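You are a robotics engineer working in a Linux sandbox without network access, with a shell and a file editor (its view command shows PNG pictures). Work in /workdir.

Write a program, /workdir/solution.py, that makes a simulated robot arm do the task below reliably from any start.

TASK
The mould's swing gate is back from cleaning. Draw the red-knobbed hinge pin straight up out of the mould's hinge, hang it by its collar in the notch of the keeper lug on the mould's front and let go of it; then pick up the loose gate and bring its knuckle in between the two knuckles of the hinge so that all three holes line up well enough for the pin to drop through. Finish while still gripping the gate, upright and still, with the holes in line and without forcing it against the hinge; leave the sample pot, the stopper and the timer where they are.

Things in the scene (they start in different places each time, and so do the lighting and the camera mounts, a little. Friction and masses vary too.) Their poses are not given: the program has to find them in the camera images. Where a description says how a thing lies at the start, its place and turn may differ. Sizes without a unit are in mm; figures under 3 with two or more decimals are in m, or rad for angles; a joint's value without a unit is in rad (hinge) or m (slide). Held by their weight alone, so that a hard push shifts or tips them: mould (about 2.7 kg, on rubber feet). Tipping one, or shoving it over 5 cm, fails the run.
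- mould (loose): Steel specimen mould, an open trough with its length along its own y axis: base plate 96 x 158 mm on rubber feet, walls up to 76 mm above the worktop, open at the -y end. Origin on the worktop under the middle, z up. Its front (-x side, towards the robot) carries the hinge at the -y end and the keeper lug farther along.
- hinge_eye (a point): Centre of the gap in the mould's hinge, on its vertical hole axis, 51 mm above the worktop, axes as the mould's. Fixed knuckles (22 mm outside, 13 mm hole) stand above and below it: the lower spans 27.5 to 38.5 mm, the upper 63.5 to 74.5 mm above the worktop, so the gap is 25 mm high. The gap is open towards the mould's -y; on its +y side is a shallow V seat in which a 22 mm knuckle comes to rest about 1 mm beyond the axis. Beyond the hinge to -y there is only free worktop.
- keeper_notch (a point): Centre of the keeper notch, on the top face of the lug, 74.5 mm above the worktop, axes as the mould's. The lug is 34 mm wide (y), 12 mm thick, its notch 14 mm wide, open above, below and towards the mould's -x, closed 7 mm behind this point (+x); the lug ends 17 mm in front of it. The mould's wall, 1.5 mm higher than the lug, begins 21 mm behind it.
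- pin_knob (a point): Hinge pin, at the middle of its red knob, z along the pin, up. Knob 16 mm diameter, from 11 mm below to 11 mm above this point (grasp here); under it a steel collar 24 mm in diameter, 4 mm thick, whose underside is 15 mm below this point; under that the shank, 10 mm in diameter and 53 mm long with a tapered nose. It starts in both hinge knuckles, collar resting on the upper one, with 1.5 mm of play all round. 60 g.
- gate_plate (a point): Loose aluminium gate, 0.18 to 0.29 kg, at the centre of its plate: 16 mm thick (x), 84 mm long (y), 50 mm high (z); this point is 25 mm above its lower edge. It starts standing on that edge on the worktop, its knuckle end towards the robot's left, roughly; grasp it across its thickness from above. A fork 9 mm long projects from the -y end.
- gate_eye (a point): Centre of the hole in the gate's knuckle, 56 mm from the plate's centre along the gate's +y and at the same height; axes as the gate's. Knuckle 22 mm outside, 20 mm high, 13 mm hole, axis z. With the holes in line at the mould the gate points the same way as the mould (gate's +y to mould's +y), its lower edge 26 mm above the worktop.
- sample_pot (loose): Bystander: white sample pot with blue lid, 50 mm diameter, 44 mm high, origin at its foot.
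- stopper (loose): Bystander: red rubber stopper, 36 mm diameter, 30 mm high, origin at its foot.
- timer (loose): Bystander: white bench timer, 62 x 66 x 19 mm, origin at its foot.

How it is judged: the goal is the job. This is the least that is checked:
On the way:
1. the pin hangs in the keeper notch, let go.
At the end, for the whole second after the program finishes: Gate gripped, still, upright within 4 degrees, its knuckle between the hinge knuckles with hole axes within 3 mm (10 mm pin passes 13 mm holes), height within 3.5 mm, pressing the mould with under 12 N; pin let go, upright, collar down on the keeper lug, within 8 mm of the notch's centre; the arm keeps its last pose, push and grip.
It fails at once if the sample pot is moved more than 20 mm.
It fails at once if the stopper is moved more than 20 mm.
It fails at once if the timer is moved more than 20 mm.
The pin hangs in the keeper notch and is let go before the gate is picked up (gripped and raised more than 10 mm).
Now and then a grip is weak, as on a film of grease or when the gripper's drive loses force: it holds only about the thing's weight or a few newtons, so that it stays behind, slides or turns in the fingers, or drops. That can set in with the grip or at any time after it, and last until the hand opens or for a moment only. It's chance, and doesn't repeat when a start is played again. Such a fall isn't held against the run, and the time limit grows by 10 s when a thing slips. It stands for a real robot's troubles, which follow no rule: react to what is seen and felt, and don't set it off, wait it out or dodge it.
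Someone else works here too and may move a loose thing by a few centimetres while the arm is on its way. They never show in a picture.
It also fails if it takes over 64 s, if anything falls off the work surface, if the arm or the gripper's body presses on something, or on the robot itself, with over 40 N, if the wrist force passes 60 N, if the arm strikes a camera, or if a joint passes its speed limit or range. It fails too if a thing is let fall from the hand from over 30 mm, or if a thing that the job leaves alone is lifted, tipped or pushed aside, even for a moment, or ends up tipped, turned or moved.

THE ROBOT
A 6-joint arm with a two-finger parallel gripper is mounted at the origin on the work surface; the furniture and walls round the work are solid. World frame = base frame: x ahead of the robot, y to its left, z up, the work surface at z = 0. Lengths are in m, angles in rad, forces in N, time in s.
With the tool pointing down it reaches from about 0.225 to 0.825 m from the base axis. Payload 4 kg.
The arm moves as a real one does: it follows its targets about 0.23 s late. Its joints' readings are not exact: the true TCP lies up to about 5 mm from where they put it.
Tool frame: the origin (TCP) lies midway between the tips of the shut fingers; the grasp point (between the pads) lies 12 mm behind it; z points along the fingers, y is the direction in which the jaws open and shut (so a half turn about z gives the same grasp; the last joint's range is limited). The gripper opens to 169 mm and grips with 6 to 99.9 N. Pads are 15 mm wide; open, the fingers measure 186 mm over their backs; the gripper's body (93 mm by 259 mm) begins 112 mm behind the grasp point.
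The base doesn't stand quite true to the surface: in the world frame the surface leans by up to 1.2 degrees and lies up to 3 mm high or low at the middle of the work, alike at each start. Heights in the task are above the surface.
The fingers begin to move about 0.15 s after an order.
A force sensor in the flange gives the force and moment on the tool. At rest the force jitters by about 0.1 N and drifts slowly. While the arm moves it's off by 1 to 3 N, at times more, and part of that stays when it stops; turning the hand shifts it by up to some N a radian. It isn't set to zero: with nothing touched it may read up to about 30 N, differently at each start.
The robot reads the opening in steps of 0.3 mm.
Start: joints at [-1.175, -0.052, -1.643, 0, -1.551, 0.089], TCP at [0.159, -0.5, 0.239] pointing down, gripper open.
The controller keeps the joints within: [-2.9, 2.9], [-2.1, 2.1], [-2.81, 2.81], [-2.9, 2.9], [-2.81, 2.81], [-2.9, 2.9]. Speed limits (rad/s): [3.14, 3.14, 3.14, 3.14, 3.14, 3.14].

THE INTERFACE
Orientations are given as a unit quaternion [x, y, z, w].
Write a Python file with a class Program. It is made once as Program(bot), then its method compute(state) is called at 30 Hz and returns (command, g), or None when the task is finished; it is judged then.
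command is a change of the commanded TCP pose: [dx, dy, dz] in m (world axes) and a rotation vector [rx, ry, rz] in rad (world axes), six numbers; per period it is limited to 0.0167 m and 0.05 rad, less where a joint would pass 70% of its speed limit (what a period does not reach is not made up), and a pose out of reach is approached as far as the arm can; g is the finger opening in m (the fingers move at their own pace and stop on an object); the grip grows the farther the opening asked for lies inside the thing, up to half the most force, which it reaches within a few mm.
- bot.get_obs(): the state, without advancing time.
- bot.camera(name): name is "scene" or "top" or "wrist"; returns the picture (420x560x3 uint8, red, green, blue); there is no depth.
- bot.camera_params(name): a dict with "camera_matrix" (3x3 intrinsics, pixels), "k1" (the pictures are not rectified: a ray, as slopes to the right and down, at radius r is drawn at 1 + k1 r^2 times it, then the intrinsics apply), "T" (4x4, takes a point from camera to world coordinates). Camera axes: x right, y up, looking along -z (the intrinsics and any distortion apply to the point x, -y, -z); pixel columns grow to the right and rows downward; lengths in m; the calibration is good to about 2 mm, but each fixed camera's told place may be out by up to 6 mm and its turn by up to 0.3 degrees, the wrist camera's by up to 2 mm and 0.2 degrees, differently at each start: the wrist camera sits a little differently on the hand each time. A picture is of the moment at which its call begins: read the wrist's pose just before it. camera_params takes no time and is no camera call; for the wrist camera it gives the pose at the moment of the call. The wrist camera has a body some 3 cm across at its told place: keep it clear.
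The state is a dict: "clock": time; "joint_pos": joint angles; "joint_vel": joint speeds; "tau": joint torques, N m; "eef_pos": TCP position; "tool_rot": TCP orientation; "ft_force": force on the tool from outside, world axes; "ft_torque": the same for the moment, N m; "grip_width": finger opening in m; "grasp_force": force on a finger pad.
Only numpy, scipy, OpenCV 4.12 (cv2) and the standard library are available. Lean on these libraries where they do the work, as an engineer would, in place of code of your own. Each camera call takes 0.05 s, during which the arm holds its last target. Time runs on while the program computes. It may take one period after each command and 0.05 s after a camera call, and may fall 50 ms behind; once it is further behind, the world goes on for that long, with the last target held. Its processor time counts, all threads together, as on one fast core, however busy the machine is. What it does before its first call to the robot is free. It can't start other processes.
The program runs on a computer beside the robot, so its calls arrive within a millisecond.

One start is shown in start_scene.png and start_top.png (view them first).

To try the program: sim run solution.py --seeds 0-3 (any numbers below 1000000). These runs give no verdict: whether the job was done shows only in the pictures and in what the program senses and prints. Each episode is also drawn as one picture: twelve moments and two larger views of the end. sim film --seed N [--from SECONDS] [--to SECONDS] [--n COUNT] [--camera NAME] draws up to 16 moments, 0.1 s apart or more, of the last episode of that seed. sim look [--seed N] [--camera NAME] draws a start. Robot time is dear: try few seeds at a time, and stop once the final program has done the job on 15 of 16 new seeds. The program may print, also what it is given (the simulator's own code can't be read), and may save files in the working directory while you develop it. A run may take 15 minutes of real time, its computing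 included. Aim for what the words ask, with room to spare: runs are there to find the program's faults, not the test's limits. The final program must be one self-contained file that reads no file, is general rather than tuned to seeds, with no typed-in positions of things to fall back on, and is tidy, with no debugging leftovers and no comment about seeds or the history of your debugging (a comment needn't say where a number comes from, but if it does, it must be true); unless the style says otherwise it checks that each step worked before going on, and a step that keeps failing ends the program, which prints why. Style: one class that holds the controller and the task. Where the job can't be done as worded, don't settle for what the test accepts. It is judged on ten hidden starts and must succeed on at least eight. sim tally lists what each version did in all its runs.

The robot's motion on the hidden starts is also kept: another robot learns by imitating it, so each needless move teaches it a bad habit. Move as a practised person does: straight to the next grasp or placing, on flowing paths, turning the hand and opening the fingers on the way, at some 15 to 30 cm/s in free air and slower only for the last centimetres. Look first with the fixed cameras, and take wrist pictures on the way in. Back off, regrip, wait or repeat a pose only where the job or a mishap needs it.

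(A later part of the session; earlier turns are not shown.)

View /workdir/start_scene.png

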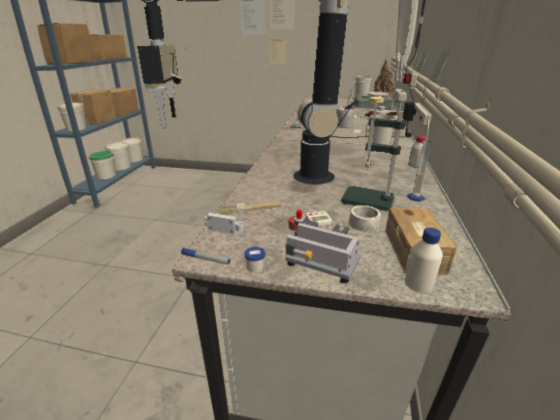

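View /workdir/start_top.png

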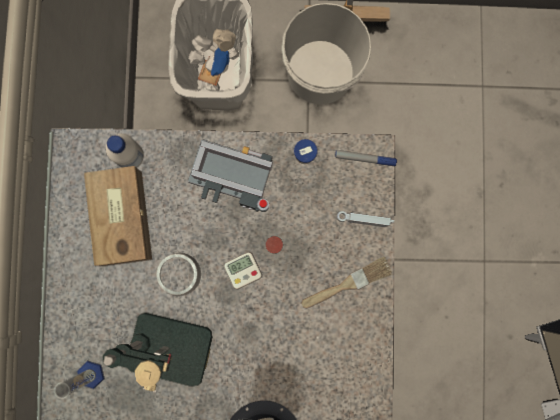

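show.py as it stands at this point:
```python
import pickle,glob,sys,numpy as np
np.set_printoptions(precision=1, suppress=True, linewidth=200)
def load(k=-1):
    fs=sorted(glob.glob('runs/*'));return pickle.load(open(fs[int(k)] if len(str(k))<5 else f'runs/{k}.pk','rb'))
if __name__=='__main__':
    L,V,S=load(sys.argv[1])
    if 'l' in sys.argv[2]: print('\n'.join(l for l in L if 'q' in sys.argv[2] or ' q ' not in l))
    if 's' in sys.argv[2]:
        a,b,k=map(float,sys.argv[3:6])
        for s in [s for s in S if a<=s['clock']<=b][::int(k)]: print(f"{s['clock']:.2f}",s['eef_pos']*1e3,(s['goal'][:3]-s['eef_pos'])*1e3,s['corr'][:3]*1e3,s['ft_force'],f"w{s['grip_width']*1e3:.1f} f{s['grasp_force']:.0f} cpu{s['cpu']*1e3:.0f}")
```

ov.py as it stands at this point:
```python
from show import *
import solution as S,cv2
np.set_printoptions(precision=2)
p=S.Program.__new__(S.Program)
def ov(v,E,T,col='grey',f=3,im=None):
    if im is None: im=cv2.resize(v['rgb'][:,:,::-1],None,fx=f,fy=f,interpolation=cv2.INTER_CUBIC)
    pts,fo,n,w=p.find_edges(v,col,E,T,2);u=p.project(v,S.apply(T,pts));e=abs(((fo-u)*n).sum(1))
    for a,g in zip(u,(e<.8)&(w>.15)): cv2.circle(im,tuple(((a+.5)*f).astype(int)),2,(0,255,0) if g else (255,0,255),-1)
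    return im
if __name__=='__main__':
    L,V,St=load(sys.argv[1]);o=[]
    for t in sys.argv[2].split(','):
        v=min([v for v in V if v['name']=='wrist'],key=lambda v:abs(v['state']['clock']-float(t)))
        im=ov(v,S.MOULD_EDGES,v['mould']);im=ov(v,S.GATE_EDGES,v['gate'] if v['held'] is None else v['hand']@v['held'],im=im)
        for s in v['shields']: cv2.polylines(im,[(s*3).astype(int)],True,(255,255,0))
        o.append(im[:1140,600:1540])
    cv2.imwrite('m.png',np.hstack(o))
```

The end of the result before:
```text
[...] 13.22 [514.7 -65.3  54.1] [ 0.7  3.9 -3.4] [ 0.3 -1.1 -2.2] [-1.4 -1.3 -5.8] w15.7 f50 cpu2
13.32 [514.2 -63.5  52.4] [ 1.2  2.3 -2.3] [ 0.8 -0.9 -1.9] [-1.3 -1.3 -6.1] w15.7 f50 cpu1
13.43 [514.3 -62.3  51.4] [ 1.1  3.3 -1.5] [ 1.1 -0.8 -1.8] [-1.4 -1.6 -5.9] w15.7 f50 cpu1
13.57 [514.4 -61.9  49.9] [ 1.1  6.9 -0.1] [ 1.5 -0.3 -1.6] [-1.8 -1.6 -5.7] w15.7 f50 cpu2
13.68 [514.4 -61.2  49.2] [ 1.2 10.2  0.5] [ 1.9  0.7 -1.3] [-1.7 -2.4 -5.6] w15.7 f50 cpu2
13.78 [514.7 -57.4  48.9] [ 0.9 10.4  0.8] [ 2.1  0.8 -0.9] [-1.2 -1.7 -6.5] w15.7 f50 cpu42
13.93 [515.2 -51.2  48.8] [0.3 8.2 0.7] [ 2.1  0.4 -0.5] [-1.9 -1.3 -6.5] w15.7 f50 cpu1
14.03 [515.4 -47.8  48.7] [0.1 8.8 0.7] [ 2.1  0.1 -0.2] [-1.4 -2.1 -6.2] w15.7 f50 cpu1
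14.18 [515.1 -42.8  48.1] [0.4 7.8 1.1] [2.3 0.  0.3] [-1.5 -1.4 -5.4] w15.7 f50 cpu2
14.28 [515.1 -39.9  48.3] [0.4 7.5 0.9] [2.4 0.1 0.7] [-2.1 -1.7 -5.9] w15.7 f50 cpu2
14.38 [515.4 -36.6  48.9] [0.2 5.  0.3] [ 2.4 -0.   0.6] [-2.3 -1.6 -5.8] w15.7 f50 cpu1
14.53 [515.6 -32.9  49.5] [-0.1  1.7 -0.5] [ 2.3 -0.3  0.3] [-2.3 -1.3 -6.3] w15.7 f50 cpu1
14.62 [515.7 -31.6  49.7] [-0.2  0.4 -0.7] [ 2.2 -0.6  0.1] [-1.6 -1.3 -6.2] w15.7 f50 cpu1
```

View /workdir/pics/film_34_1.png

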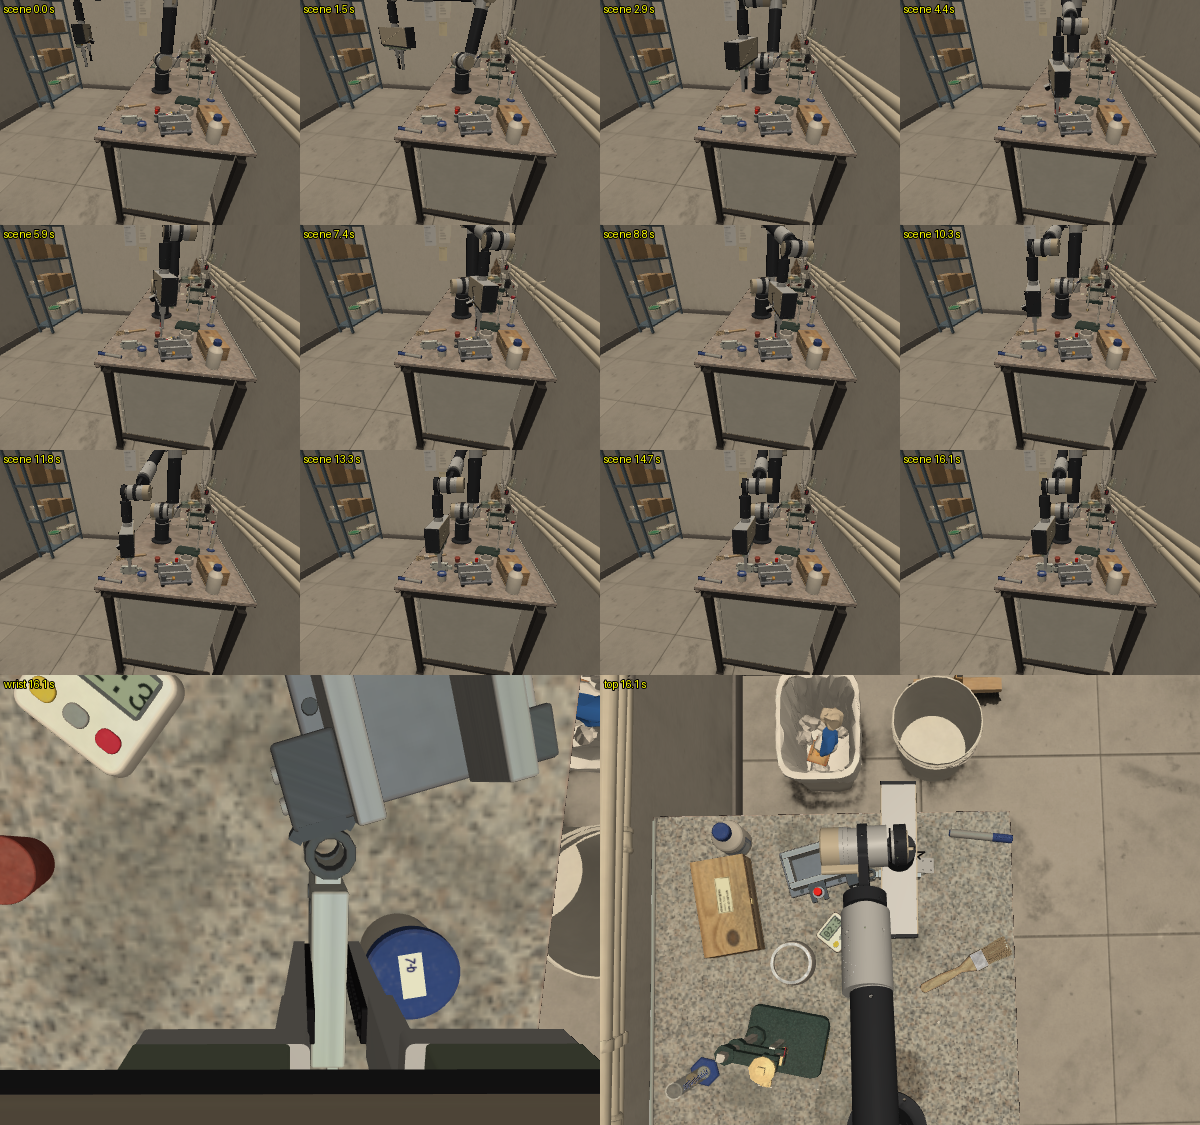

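```bash
cd /workdir; for k in 1799214437814171746 1799214437665080350; do python3 show.py $k lq | awk '$1>9.5 && $1<17'; echo; done; python3 ov.py 1799214437814171746 11.4,15.5; cp m.png w.png;  python3 ov.py 1799214437665080350 11.4,16.4
```

View /workdir/w.png

View /workdir/m.png

```text
9.67     q 0.93
9.67   mould [476.97 -35.58   0.94] [-1.25  1.13] -7.63 0.07
9.98     q 1.00
9.98   gate [ 531.92 -150.27    2.51] -23.35 -1.89
10.30     q 1.00
10.30   gate [ 531.81 -150.45    2.04] -23.35 -2.36
10.62     q 0.96
10.62   gate [ 531.73 -150.42    2.04] -23.31 -2.36
10.93     q 0.92
10.93   gate [ 531.6  -150.34    2.3 ] -23.31 -2.09
11.25     q 1.00
11.25   gate [ 531.55 -150.55    0.99] -23.32 -3.41
11.67 gate held 0.84 [51.83  0.07 24.09] [  69.46 -106.69   -3.32]
11.67 swing 1.00 0.06
11.72   gate in hand 0.88 [ 0.08  1.02 -1.85] [1.83 0.01 0.29]
12.00   gate in hand 0.91 [ 0.04  0.93 -2.17] [1.73 0.   0.29]
12.32   gate in hand 0.94 [ 0.11  0.92 -2.03] [1.76 0.01 0.3 ]
12.63   gate in hand 0.97 [ 0.09  0.93 -2.08] [1.77 0.   0.27]
12.95   gate in hand 0.94 [ 0.12  0.89 -2.14] [ 1.73 -0.    0.25]
13.27   gate in hand 0.88 [ 0.1   0.87 -2.13] [ 1.72 -0.01  0.33]
13.58     q 0.91
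13.58   mould [476.96 -35.66   0.52] [-1.25  1.13] -7.60 0.07
13.58   gate in hand 0.91 [ 0.11  0.93 -2.08] [ 1.74 -0.01  0.3 ]
13.90     q 0.81
13.90   mould [477.   -35.62   0.05] [-1.26  1.13] -7.62 0.07
13.90   gate in hand 0.83 [ 0.13  0.94 -2.02] [ 1.79 -0.01  0.35]
14.22     q 0.68
14.22   mould [477.   -35.56  -0.16] [-1.25  1.13] -7.66 0.07
14.22   gate in hand 0.88 [ 0.11  0.98 -2.01] [ 1.78 -0.01  0.32]
14.53     q 0.62
14.53     searched q 0.62
14.53   gate in hand 0.83 [ 0.13  0.97 -2.02] [ 1.78 -0.01  0.33]
14.85     q 0.62
14.85     searched q 0.62
14.85   gate in hand 0.86 [ 0.17  0.79 -2.32] [ 1.66 -0.01  0.34]
15.17     q 0.63
15.17     searched q 0.27
15.17   gate in hand 0.68 [ 0.11  0.87 -2.3 ] [ 1.67 -0.02  0.37]
15.48     q 0.63
15.48     searched q 0.65
15.48   mould [476.69 -35.12   0.52] [-1.28  1.13] -7.73 0.07
15.48   gate in hand 0.79 [ 0.09  0.95 -2.09] [ 1.72 -0.02  0.39]
15.80     q 0.63
15.80     searched q 0.63
15.80   gate in hand 0.86 [ 0.04  1.05 -1.91] [ 1.81 -0.03  0.41]
15.92     q 0.61
15.92     searched q 0.61
15.92   gate in hand 0.92 [-0.01  1.17 -1.71] [ 1.87 -0.03  0.43]
15.92 final [-0.23  0.22  0.17] [ 0.03 -0.2 ] 0.43

9.62     q 0.83
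9.62   mould [467.06  17.56   0.73] [-1.15  1.02] -4.71 0.07
9.94     q 0.89
9.94   gate [443.   -62.97   0.48] 28.89 -1.21
9.94     q 0.82
9.94   mould [467.15  16.81   0.57] [-1.17  1.02] -4.50 0.07
10.26     q 0.94
10.26   gate [442.82 -63.36  -0.22] 28.79 -1.73
10.26     q 0.75
10.26   mould [468.17  17.    -2.47] [-1.14  1.02] -4.66 0.07
10.57     q 0.92
10.57   gate [442.71 -63.44  -0.37] 28.72 1.18
10.89     q 0.96
10.89   gate [442.63 -63.38  -0.42] 28.74 1.13
11.21     q 0.96
11.21   gate [442.51 -63.31  -0.26] 28.76 1.29
11.69 gate held 0.92 [52.43 -0.04 24.15] [-19.07 -82.13   1.34]
11.69 swing 0.00 0.03
11.74   gate in hand 0.92 [-0.01  0.22  0.15] [ 0.27 -0.01  0.01]
12.03   gate in hand 0.96 [-0.01  0.22  0.29] [ 0.23 -0.02  0.02]
12.34   gate in hand 0.88 [0.03 0.23 0.5 ] [ 0.24 -0.03 -0.05]
12.66   gate in hand 1.00 [-0.1  -0.36  1.77] [-0.93 -0.05 -0.18]
12.97     q 0.82
12.97   mould [467.6   16.64  -1.87] [-1.14  1.02] -4.45 0.07
12.97   gate in hand 1.00 [-0.09 -0.29  1.79] [-0.87 -0.05 -0.17]
13.29     q 0.64
13.29     searched q 0.64
13.29   gate in hand 1.00 [-0.07 -0.15  1.4 ] [-0.54 -0.06 -0.12]
13.61     q 0.64
13.61     searched q 0.64
13.61   gate in hand 1.00 [-0.12 -0.36  1.87] [-0.96 -0.07 -0.16]
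13.93     q 0.63
13.93     searched q 0.63
13.93   gate in hand 1.00 [-0.11 -0.36  2.04] [-1.05 -0.07 -0.16]
14.14     q 0.61
14.14     searched q 0.61
14.14   gate in hand 1.00 [-0.13 -0.53  1.65] [-1.02 -0.08 -0.12]
14.14 final [ -0.43 -21.13  -0.39] [-0.    0.83] 1.17
14.26     q 0.61
14.26     searched q 0.61
14.26   gate in hand 1.00 [-0.18 -0.69  1.39] [-1.12 -0.09  0.01]
14.57     q 0.55
14.57     searched q 0.52
14.57   gate in hand 1.00 [-0.11 -0.47  1.55] [-0.96 -0.09 -0.13]
14.89     q 0.61
14.89     searched q 0.61
14.89   gate in hand 1.00 [-0.09 -0.38  1.9 ] [-0.99 -0.1  -0.15]
15.21     q 0.64
15.21     searched q 0.64
15.21   gate in hand 1.00 [-0.07 -0.37  2.01] [-0.97 -0.1  -0.16]
15.53     q 0.66
15.53   mould [466.49  17.8    0.07] [-1.16  1.02] -4.74 0.07
15.53   gate in hand 1.00 [-0.08 -0.23  2.18] [-0.91 -0.11 -0.17]
15.84     q 0.61
15.84     searched q 0.27
15.84   gate in hand 1.00 [-0.06 -0.23  2.33] [-0.71 -0.11 -0.19]
16.16     q 0.61
16.16     searched q 0.27
16.16   gate in hand 1.00 [-0.06 -0.24  2.33] [-0.72 -0.11 -0.17]
16.44     q 0.63
16.44     searched q 0.63
16.44   gate in hand 1.00 [-0.07 -0.23  2.31] [-0.73 -0.11 -0.17]
16.44 final [-0.47 -0.27 -0.45] [ 0.03 -0.01] 0.92
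```

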